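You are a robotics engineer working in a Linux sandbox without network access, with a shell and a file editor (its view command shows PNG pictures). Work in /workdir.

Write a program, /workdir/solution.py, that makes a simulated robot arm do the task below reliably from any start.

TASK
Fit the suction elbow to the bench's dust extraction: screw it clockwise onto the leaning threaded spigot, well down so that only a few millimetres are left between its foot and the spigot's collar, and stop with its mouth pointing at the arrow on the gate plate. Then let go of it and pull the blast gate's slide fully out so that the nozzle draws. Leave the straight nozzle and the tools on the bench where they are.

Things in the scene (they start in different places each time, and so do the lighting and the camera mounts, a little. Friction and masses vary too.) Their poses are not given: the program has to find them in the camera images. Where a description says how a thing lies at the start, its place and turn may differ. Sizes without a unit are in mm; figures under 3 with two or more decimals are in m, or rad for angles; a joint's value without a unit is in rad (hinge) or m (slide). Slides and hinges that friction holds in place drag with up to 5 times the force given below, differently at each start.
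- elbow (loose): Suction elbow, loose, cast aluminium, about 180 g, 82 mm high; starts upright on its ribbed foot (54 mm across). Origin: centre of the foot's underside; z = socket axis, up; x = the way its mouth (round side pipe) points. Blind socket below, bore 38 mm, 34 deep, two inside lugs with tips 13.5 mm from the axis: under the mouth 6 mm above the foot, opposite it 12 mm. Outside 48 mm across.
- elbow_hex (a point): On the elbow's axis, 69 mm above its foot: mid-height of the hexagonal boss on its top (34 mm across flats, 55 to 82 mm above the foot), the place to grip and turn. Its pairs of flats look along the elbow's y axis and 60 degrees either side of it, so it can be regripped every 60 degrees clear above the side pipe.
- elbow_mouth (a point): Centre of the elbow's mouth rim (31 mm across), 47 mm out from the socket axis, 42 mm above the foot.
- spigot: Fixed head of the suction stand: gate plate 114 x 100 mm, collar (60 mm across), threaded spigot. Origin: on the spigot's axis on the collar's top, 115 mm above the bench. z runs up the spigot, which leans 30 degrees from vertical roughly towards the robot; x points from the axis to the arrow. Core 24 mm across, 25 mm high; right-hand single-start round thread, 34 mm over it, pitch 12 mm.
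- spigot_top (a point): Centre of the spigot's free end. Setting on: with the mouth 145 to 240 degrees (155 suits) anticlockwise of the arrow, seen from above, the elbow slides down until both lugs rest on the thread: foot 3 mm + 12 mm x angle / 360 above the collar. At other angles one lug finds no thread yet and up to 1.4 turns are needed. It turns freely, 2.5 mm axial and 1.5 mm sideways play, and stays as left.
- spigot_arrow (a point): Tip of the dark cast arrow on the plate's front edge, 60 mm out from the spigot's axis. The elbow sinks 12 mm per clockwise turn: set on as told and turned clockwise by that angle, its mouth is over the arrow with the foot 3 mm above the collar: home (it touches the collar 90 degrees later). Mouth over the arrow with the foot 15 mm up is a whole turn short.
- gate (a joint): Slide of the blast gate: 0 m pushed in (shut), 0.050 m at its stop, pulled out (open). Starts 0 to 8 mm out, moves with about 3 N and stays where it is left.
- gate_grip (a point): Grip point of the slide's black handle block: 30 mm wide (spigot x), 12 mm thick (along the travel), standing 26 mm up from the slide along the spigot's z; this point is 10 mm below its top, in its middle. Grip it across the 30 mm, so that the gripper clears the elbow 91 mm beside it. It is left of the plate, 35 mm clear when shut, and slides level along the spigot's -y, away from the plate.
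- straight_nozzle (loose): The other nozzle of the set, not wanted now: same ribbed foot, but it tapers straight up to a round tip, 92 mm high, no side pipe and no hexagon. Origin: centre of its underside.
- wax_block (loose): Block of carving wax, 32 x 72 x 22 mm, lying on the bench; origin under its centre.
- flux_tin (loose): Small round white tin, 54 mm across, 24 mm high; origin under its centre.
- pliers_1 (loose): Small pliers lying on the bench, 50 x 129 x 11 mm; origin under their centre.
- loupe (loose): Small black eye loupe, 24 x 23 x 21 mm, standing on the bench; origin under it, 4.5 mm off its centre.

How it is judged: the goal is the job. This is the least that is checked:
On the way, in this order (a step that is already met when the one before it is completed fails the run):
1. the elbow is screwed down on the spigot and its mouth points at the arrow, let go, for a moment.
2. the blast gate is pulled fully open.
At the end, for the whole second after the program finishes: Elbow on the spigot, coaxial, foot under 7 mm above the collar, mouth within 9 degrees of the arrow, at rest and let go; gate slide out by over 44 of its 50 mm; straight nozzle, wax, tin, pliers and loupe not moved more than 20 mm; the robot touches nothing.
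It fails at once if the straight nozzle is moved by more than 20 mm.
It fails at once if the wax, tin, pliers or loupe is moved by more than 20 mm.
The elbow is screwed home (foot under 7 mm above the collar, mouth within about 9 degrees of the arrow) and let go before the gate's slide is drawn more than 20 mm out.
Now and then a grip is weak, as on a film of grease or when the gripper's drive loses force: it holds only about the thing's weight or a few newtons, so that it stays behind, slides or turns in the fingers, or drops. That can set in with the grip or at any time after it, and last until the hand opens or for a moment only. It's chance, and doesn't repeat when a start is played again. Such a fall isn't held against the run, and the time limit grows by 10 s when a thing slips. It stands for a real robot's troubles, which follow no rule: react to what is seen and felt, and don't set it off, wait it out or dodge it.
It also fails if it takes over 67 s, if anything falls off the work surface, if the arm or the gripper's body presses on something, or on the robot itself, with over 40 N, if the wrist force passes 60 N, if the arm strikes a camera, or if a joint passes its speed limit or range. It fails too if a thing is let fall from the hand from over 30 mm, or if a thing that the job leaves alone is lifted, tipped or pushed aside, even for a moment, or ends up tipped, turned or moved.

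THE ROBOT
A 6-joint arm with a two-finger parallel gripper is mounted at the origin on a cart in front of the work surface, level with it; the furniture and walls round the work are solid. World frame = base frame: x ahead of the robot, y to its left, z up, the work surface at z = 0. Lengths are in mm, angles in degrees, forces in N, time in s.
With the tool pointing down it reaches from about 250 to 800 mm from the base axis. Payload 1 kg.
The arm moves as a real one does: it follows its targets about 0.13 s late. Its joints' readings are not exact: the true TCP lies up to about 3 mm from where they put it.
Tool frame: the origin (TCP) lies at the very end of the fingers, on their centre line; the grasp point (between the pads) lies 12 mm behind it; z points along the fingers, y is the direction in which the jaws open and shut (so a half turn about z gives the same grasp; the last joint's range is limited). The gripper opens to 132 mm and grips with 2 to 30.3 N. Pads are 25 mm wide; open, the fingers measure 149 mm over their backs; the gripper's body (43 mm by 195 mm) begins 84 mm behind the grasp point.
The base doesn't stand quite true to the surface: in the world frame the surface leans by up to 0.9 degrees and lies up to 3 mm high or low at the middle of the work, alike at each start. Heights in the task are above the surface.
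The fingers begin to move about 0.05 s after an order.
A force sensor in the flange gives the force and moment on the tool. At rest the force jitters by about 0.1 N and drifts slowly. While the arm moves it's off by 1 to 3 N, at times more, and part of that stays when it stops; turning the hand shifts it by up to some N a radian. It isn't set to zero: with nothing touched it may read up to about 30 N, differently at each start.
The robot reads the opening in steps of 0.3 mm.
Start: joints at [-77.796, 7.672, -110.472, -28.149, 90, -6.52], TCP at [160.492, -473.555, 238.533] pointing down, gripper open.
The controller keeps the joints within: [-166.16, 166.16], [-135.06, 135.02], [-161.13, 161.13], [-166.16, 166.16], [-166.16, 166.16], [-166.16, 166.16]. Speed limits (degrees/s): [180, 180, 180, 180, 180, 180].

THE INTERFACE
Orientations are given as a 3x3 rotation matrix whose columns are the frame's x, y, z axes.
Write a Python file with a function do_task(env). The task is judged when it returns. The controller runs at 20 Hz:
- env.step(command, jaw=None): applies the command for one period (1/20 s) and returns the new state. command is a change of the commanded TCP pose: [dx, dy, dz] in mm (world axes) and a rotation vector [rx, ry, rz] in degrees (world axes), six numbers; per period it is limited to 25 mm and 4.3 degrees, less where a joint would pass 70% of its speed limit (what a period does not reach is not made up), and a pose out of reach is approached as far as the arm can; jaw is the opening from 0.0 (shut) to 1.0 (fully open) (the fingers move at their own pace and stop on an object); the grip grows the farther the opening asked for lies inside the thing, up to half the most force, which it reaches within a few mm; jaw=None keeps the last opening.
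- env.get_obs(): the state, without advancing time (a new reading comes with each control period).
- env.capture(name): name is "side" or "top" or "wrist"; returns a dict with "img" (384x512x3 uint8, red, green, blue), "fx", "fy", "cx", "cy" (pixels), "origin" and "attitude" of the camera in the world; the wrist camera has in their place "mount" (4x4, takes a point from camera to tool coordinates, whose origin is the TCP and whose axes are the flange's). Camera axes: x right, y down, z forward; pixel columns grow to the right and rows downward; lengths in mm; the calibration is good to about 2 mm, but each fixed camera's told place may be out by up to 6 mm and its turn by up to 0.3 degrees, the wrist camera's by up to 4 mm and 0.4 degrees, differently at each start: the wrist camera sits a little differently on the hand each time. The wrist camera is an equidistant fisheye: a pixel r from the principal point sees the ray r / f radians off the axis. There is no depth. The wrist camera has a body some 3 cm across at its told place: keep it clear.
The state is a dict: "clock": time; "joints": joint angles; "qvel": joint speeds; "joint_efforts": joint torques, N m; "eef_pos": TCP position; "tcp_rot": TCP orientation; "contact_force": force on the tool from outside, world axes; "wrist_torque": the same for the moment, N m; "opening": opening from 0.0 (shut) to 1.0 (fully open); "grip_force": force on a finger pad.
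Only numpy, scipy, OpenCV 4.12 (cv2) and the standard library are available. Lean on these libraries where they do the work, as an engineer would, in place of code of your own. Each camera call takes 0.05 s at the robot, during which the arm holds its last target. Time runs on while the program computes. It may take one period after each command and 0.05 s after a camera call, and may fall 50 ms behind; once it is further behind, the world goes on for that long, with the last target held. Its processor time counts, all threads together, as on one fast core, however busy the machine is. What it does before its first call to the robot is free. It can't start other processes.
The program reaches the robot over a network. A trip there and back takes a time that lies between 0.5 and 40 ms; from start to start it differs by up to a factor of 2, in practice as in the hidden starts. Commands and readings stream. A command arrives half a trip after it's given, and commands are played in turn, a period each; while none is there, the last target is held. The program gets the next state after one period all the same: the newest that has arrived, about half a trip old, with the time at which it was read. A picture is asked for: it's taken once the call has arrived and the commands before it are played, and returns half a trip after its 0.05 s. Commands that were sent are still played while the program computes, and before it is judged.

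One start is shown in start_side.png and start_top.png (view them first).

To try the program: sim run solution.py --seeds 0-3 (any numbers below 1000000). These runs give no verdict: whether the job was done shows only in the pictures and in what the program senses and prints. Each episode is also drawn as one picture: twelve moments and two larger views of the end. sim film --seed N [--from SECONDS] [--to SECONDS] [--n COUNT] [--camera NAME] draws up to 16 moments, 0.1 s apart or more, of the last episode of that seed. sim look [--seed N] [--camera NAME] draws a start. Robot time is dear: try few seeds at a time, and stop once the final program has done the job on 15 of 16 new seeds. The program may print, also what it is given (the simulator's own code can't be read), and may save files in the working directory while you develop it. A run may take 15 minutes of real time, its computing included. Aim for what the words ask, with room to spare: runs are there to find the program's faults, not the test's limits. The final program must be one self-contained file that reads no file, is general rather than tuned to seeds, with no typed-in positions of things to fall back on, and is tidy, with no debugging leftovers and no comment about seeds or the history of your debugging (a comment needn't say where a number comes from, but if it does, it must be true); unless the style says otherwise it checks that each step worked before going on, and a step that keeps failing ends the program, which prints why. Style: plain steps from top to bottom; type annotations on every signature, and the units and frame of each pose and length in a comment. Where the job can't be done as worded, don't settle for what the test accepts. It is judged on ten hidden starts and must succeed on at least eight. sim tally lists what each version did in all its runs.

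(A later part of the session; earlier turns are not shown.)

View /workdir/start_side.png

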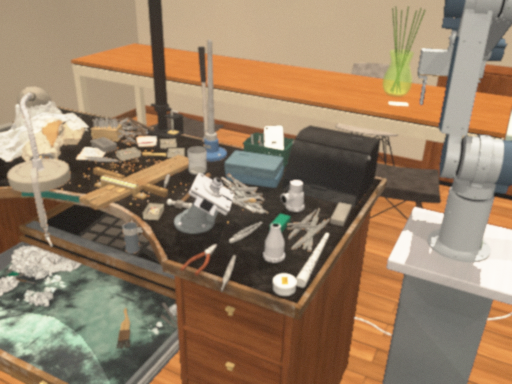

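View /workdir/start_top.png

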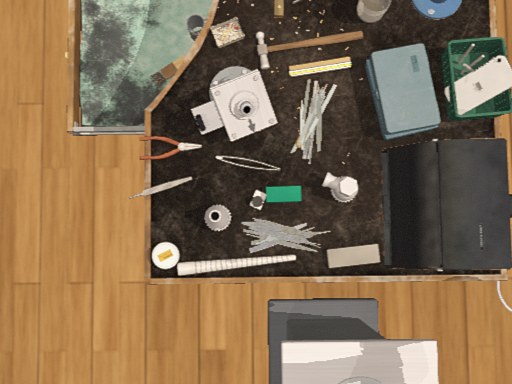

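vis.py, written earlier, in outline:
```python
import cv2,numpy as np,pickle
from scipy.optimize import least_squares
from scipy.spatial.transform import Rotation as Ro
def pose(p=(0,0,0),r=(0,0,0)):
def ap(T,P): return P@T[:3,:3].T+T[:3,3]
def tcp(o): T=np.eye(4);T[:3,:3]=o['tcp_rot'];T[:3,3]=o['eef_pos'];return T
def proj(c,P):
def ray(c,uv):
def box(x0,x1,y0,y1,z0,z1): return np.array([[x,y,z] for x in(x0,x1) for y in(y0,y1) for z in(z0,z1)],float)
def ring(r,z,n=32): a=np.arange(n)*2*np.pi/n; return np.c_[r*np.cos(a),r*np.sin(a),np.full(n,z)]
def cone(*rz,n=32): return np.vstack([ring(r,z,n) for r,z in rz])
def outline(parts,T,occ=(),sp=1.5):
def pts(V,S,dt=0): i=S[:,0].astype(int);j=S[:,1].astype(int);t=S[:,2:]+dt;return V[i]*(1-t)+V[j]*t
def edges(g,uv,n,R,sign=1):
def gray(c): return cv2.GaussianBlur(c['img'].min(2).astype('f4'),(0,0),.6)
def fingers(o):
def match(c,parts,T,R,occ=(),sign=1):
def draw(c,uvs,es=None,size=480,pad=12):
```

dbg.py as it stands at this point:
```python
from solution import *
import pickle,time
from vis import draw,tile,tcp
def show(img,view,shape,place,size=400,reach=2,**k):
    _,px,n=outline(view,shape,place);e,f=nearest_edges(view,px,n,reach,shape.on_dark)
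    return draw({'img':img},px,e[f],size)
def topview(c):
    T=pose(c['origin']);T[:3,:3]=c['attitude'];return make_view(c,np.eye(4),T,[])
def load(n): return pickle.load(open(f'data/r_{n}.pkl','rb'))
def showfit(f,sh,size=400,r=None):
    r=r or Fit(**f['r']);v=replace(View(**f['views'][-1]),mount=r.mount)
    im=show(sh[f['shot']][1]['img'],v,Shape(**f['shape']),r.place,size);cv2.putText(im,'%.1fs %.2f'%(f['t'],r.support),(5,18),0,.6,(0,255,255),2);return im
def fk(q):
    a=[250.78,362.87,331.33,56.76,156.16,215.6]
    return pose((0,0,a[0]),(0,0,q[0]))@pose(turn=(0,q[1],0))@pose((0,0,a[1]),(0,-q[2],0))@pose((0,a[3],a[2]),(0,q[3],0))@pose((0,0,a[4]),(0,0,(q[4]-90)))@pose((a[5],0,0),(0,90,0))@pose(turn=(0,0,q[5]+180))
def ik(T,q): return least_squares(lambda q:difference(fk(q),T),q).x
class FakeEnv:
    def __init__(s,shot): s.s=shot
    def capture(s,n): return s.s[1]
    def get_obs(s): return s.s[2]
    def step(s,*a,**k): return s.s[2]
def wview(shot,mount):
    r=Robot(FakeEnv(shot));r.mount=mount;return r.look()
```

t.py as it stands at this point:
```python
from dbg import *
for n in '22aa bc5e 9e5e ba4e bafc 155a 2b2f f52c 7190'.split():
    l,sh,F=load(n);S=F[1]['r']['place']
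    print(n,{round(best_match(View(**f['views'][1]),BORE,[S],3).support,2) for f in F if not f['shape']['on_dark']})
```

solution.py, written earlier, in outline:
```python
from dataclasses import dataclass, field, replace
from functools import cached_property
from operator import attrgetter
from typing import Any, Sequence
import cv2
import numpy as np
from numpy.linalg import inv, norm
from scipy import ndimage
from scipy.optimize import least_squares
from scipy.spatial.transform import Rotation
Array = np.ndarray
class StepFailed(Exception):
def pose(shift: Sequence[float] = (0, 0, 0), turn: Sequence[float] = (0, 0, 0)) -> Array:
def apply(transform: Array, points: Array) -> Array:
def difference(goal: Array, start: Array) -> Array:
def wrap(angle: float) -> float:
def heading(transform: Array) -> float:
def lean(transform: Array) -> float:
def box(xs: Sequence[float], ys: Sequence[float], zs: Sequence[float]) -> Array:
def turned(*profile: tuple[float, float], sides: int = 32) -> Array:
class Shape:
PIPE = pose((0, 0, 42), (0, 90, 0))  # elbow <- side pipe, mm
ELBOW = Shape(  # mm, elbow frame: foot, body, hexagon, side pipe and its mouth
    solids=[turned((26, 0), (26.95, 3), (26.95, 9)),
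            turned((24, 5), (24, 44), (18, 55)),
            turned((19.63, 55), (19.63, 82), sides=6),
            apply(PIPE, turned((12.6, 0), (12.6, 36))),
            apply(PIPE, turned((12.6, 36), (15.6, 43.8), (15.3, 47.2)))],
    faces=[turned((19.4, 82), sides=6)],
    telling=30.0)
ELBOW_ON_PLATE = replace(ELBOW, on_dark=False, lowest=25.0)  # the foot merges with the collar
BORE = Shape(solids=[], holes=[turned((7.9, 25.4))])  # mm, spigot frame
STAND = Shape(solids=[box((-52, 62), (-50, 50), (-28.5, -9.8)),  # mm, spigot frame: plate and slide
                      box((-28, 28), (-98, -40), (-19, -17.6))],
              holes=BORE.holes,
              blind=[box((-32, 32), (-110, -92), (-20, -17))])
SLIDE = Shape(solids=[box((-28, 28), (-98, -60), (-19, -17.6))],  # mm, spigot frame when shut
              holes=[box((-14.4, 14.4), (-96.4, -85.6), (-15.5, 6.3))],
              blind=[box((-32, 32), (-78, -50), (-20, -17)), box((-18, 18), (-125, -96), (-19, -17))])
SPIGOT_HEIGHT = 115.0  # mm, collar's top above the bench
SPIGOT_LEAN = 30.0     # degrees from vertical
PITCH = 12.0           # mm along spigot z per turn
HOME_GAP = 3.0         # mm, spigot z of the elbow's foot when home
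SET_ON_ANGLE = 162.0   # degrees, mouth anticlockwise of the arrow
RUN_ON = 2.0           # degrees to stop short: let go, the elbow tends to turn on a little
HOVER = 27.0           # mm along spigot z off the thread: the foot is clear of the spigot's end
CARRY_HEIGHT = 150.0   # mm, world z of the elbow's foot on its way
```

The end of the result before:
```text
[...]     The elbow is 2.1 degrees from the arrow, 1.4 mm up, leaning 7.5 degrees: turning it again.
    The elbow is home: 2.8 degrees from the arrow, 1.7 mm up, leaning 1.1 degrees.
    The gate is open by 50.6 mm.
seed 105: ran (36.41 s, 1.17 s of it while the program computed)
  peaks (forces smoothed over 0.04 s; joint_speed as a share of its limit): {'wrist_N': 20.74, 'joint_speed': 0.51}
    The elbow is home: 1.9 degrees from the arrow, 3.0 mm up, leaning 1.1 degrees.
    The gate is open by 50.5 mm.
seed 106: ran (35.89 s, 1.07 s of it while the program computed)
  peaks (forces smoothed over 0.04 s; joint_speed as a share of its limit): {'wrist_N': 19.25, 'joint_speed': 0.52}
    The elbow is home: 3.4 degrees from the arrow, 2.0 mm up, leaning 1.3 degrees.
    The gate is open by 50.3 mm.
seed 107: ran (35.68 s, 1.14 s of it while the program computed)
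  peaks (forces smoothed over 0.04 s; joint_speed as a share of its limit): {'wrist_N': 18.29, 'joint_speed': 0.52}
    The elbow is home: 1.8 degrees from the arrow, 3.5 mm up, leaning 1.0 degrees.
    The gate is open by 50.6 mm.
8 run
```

```bash
cd /workdir; sim run solution.py --seeds 108-115 | grep -v -e drawn -e printed; python3 - <<'E'
import glob,cv2,numpy as np
from vis import tile
ims=[]
for s in range(100,116):
    im=cv2.imread(sorted(glob.glob(f'pics/film_*_{s}.png'))[-1]);c=cv2.resize(im[675:1035,740:1100],(480,480),interpolation=cv2.INTER_CUBIC);cv2.putText(c,str(s),(5,20),0,.7,(0,255,255),2);ims.append(c)
tile(ims,4)
E
cp pics/film_*_104.png m2.png
```

View /workdir/m.png

View /workdir/m2.png

```text
seed 108: ran (36.85 s, 1.11 s of it while the program computed)
  peaks (forces smoothed over 0.04 s; joint_speed as a share of its limit): {'wrist_N': 26.26, 'joint_speed': 0.48}
    The elbow is home: -2.4 degrees from the arrow, 2.4 mm up, leaning 0.2 degrees.
    The gate is open by 50.2 mm.
seed 109: ran (36.7 s, 1.22 s of it while the program computed)
  peaks (forces smoothed over 0.04 s; joint_speed as a share of its limit): {'wrist_N': 18.65, 'joint_speed': 0.52}
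    The elbow is home: 1.8 degrees from the arrow, 2.4 mm up, leaning 1.3 degrees.
    The gate is open by 50.3 mm.
seed 110: ran (36.2 s, 1.0 s of it while the program computed)
  peaks (forces smoothed over 0.04 s; joint_speed as a share of its limit): {'wrist_N': 18.54, 'joint_speed': 0.49}
    The elbow is home: 1.1 degrees from the arrow, 1.1 mm up, leaning 1.6 degrees.
    The gate is open by 50.4 mm.
seed 111: ran (36.59 s, 1.12 s of it while the program computed)
  peaks (forces smoothed over 0.04 s; joint_speed as a share of its limit): {'wrist_N': 19.64, 'joint_speed': 0.53}
    The elbow is home: 0.6 degrees from the arrow, 2.1 mm up, leaning 2.4 degrees.
    The gate is open by 50.8 mm.
seed 112: ran (36.74 s, 1.13 s of it while the program computed)
  peaks (forces smoothed over 0.04 s; joint_speed as a share of its limit): {'wrist_N': 20.59, 'joint_speed': 0.52}
    The elbow is home: 2.3 degrees from the arrow, 3.2 mm up, leaning 0.7 degrees.
    The gate is open by 50.5 mm.
seed 113: ran (35.52 s, 1.03 s of it while the program computed)
  peaks (forces smoothed over 0.04 s; joint_speed as a share of its limit): {'wrist_N': 17.72, 'joint_speed': 0.53}
    The elbow is home: 1.4 degrees from the arrow, 4.2 mm up, leaning 0.9 degrees.
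    The gate is open by 50.2 mm.
seed 114: ran (36.78 s, 1.22 s of it while the program computed)
  peaks (forces smoothed over 0.04 s; joint_speed as a share of its limit): {'wrist_N': 17.78, 'joint_speed': 0.52}
    The elbow is home: -0.1 degrees from the arrow, 2.7 mm up, leaning 0.9 degrees.
    The gate is open by 50.2 mm.
seed 115: ran (37.56 s, 1.2 s of it while the program computed)
  peaks (forces smoothed over 0.04 s; joint_speed as a share of its limit): {'wrist_N': 15.38, 'joint_speed': 0.52}
    The elbow is home: 2.6 degrees from the arrow, 2.7 mm up, leaning 1.5 degrees.
    The gate is open by 50.1 mm.
8 run
```

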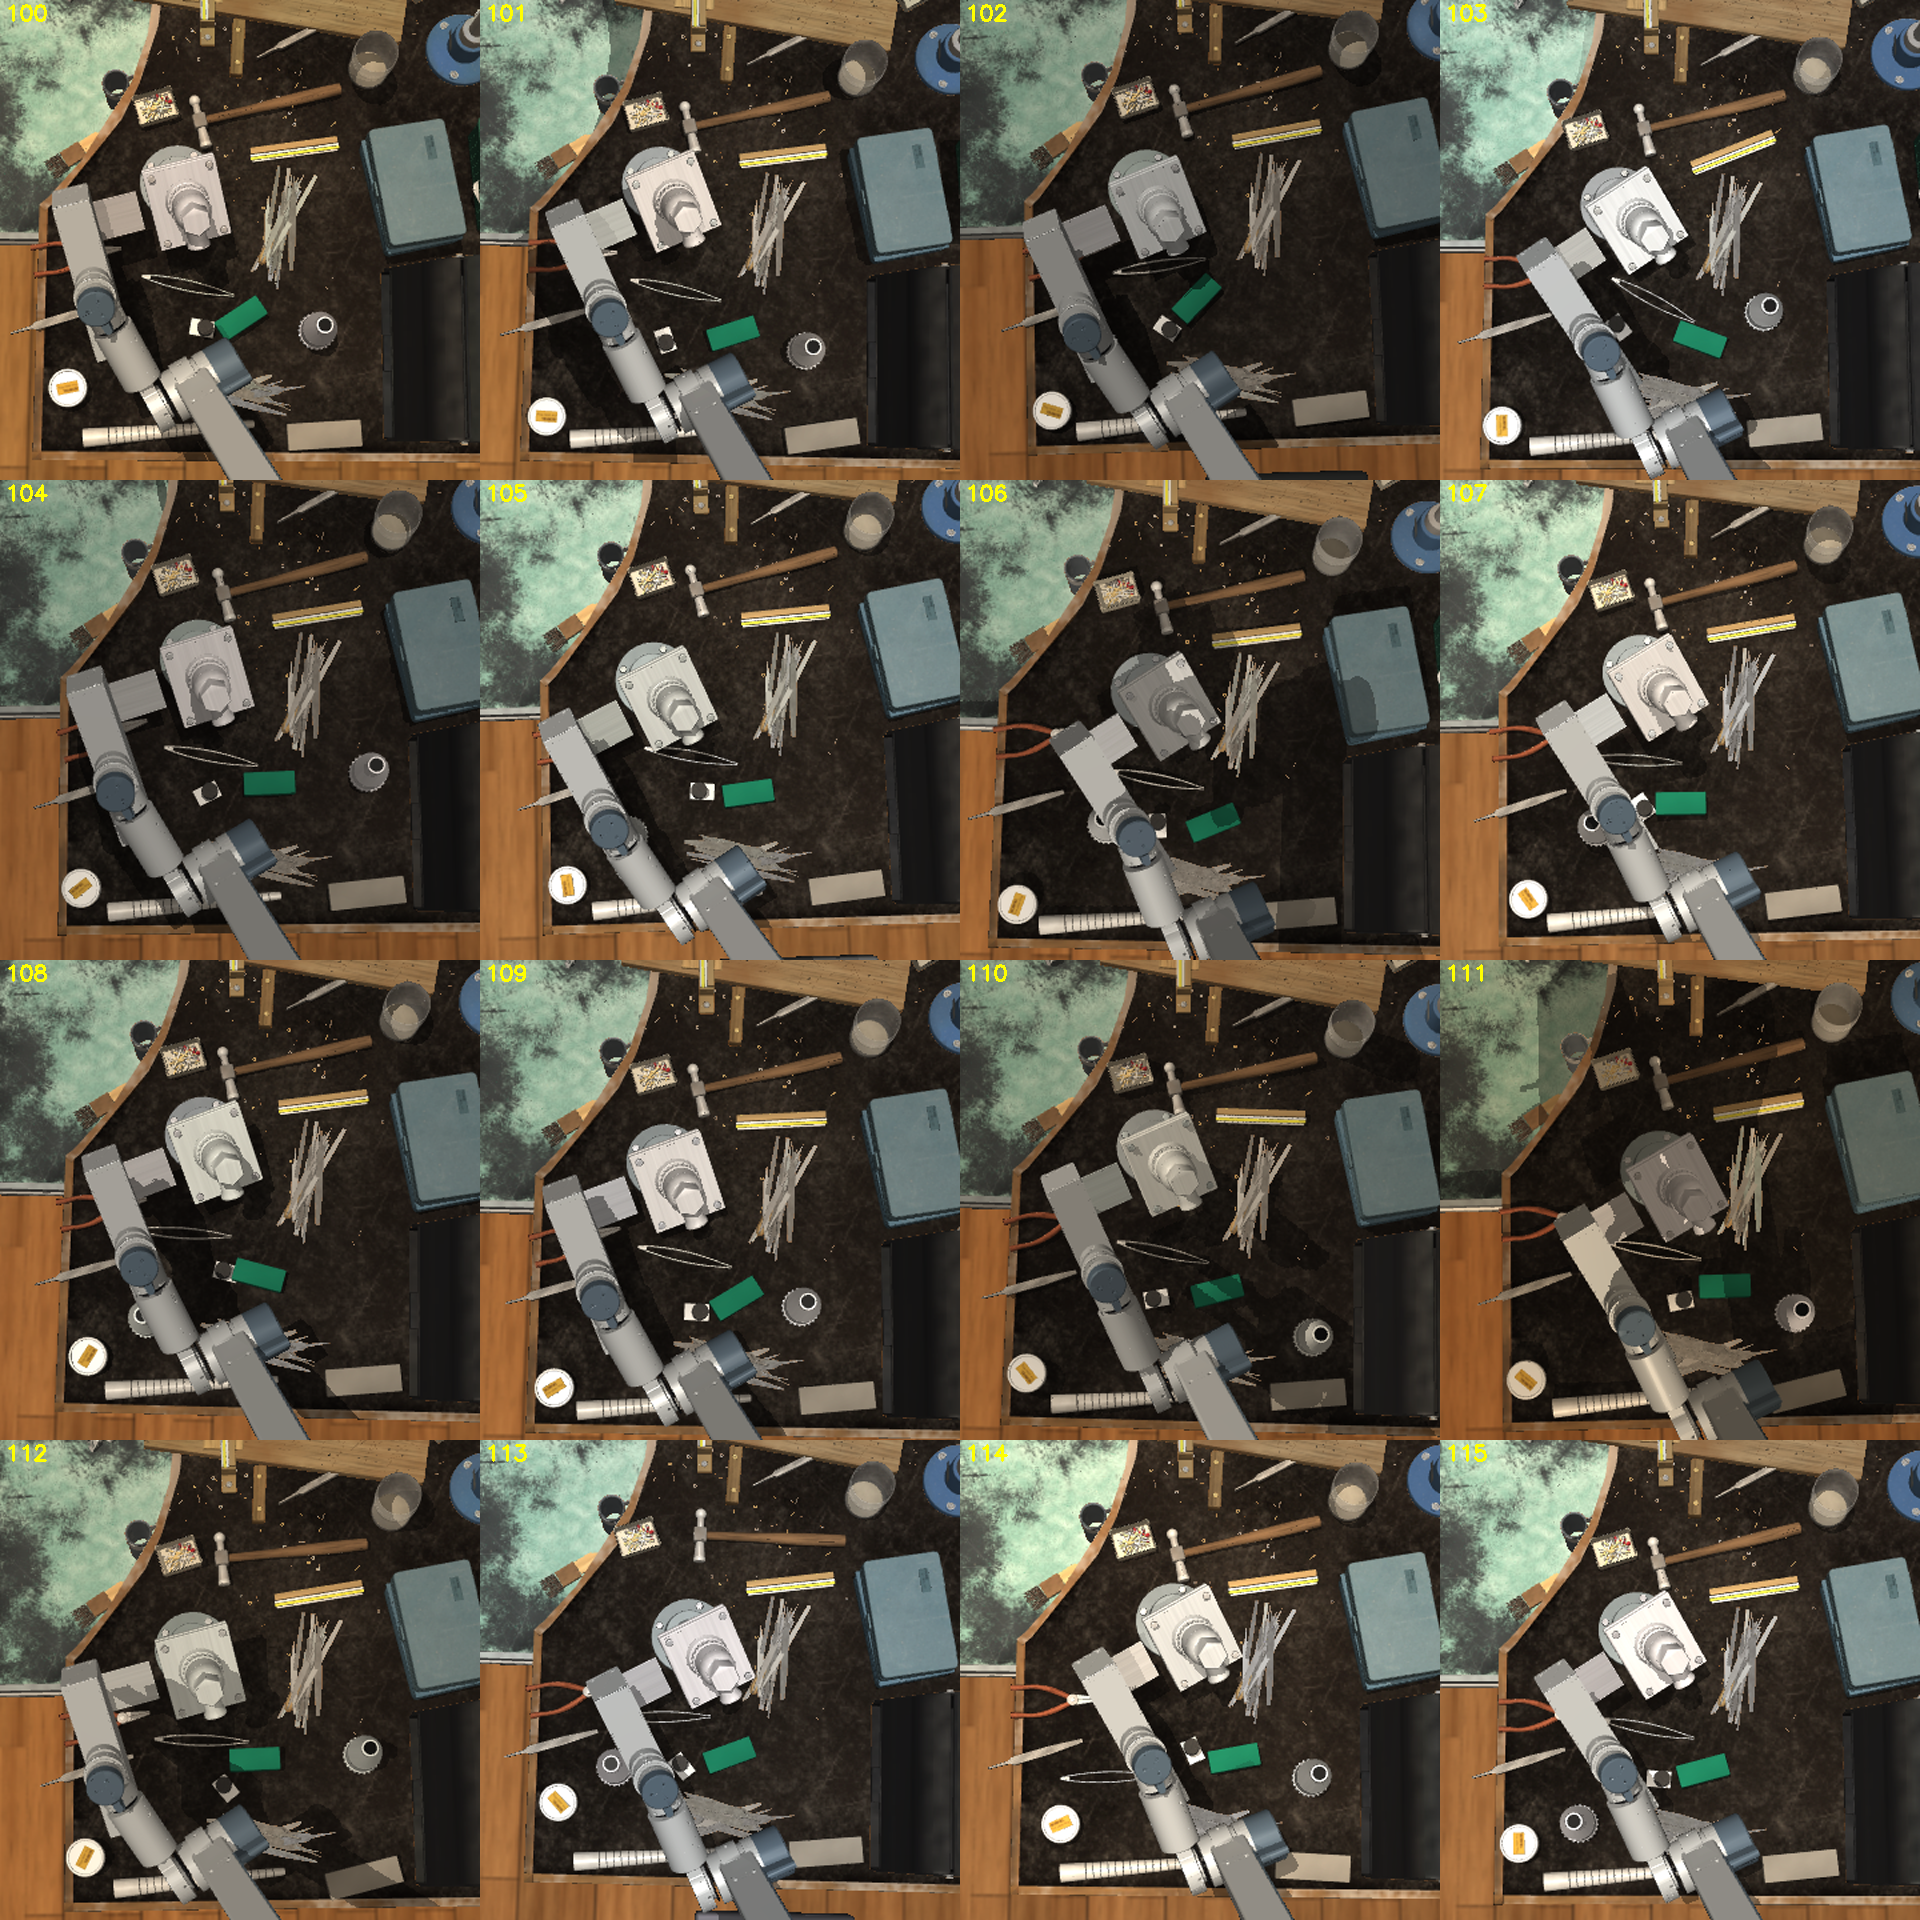

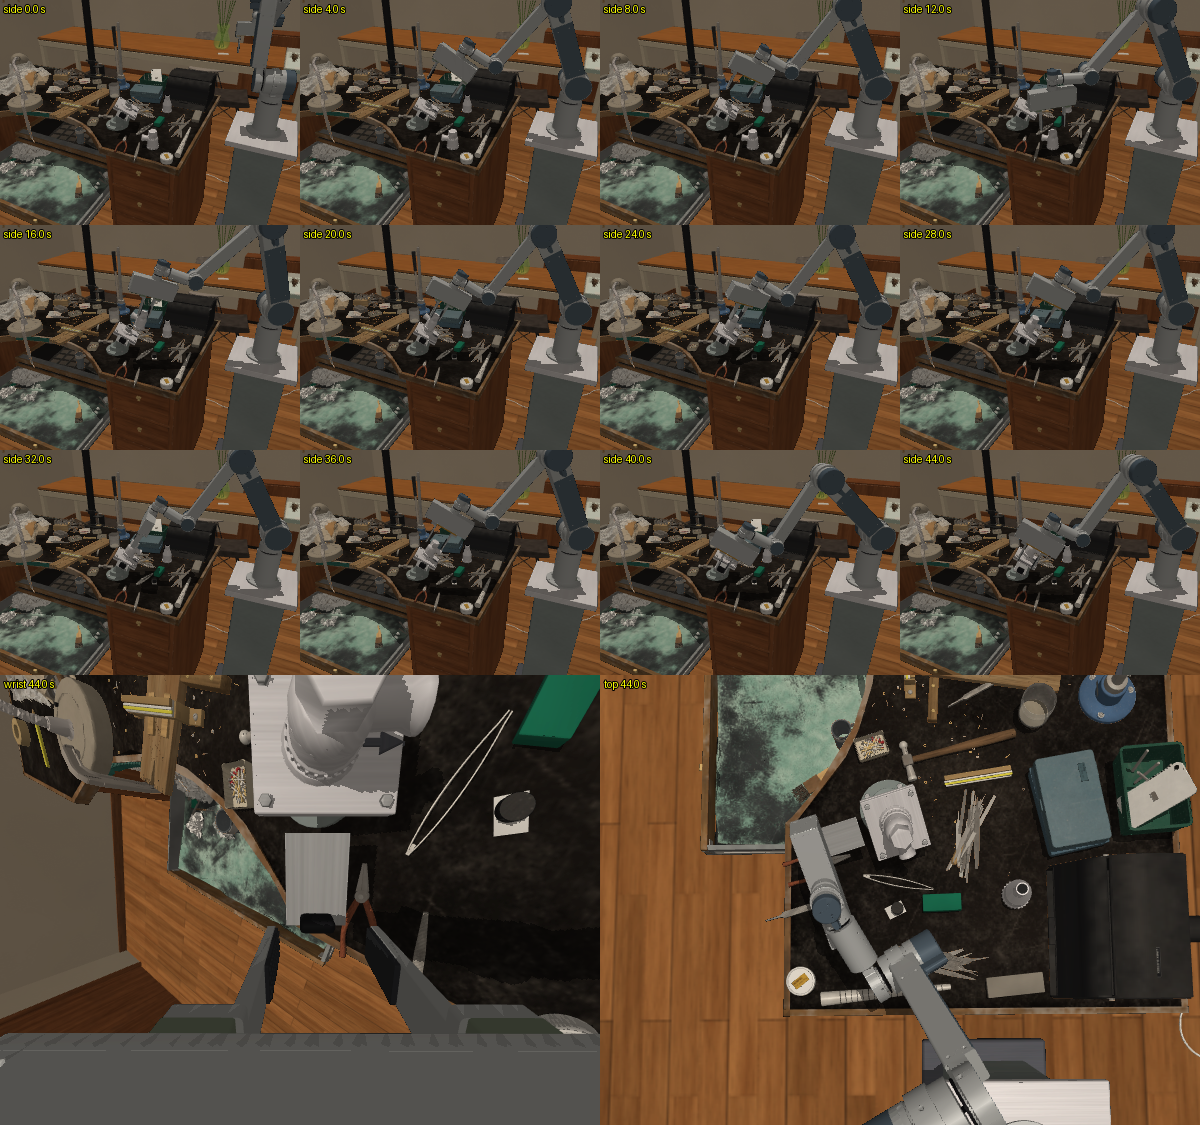

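```bash
cd /workdir; cat > t.py <<'E'
from dbg import *
import solution as so, random, io, contextlib, collections, re, ast
l,sh,F=load('7190');S=F[1]['r']['place'];E=F[3]['r']['place']
class Env:
    def __init__(s): s.o=dict(sh[0][2]);s.T=tcp(s.o);s.j=1
    def get_obs(s): return s.o
    def capture(s,n): return sh[0 if n=='wrist' else 1][1]
    def step(s,c,j=None):
        assert norm(c[:3])<25 and norm(c[3:])<4.3,c
        p=s.T[:3,3]+c[:3];s.T=pose(turn=c[3:])@s.T;s.T[:3,3]=p
        if j is not None: s.j=j
        if s.j>.4: s.lost=False
        elif random.random()<.008: s.lost=True
        s.o=dict(s.o,eef_pos=p,tcp_rot=s.T[:3,:3],opening=s.j if s.lost else max(s.j,34/132),grip_force=15);return s.o
so.measure_stand=lambda r,x:S;so.find_stand=lambda t:S;so.find_elbow=lambda t:E
so.measure_elbow=lambda r,x,f:E if random.random()<.85 else None
so.check_hold=lambda r,h,s:(h,random.random()<.2)
_s=so.set_on;so.set_on=lambda r,h,s:(_s(r,h,s)[0],r.holds(34) and random.random()<.6)
so.fit_on_spigot=lambda v,s,g:Fit(S@random.choice([on_thread(0),pose(turn=(0,18,0))@on_thread(90),on_thread(-12)]),None,random.choice([.7,.7,.3]))
so.measure_gate=lambda r,s:np.array([0,-random.choice([4,30,50]),0])
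b=io.StringIO()
with contextlib.redirect_stdout(b):
    for i in range(60): so.do_task(Env())
for k,v in collections.Counter(re.sub(r'-?\d+\.?\d*','#',x) for x in b.getvalue().splitlines()).items(): print(v,k)
for n in ast.walk(ast.parse(open('solution.py').read())):
    if isinstance(n,ast.Lambda) or isinstance(n,ast.FunctionDef) and (n.returns is None or any(a.annotation is None and a.arg!='self' for a in n.args.args)): print('unannotated',n.lineno)
E
python3 t.py; grep -n -i -E "dbg|seed|pickle|open\(" solution.py; wc -l solution.py; sim tally | tail -22
```

```text
32 The elbow stayed behind: gripping it again.
12 The elbow has dropped: looking for it again.
9 Stopped: the elbow could not be set on the spigot.
38 The elbow is home: # degrees from the arrow, # mm up, leaning # degrees.
32 The gate is open by # mm.
80 The elbow is # degrees from the arrow, # mm up, leaning # degrees: turning it again.
28 The elbow binds or has left the fingers.
10 Stopped: the elbow stays # degrees from the arrow, # mm up, leaning # degrees.
32 The gate is only # mm open: pulling it again.
6 Stopped: the gate stays only # mm open.
29 The elbow is not where it was: looking for it again.
7 The elbow did not reach the thread: gripping it again.
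14 The grip on the elbow is poor: gripping it again.
3 Stopped: the elbow is no longer to be seen on the spigot.
857 solution.py
versions 1-4: 8 runs
version 5, dev.py: 6 runs, on seeds 1-6; peak wrist force 26 N, highest fall 0 mm, largest shift of a thing to be left alone 0 mm
version 6, devf.py: 1 runs, on seeds 7; peak wrist force 20 N, highest fall 0 mm, largest shift of a thing to be left alone 0 mm
version 7, devf.py: 1 runs, on seeds 8; peak wrist force 3 N, highest fall 45 mm, largest shift of a thing to be left alone 31 mm
version 8, devf.py: 1 runs, on seeds 9; peak wrist force 5 N, highest fall 0 mm, largest shift of a thing to be left alone 0 mm
version 9, devf.py: 1 runs, on seeds 10; peak wrist force 19 N, highest fall 0 mm, largest shift of a thing to be left alone 0 mm
version 10, devf.py: 1 runs, on seeds 11; peak wrist force 22 N, highest fall 0 mm, largest shift of a thing to be left alone 0 mm
version 11, devf.py: 1 runs, on seeds 12; peak wrist force 4 N, highest fall 76 mm, largest shift of a thing to be left alone 16 mm
version 12, devf.py: 1 runs, on seeds 9; peak wrist force 23 N, highest fall 44 mm, largest shift of a thing to be left alone 23 mm
version 13, devf.py: 1 runs, on seeds 13; peak wrist force 26 N, highest fall 0 mm, largest shift of a thing to be left alone 0 mm
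version 14, devf.py: 1 runs, on seeds 14; peak wrist force 17 N, highest fall 0 mm, largest shift of a thing to be left alone 0 mm
version 15, devf.py: 1 runs, on seeds 9; peak wrist force 26 N, highest fall 0 mm, largest shift of a thing to be left alone 0 mm
version 16, solution.py as it stands: 16 runs, on seeds 100-115; peak wrist force 26 N, highest fall 0 mm, largest shift of a thing to be left alone 0 mm
```

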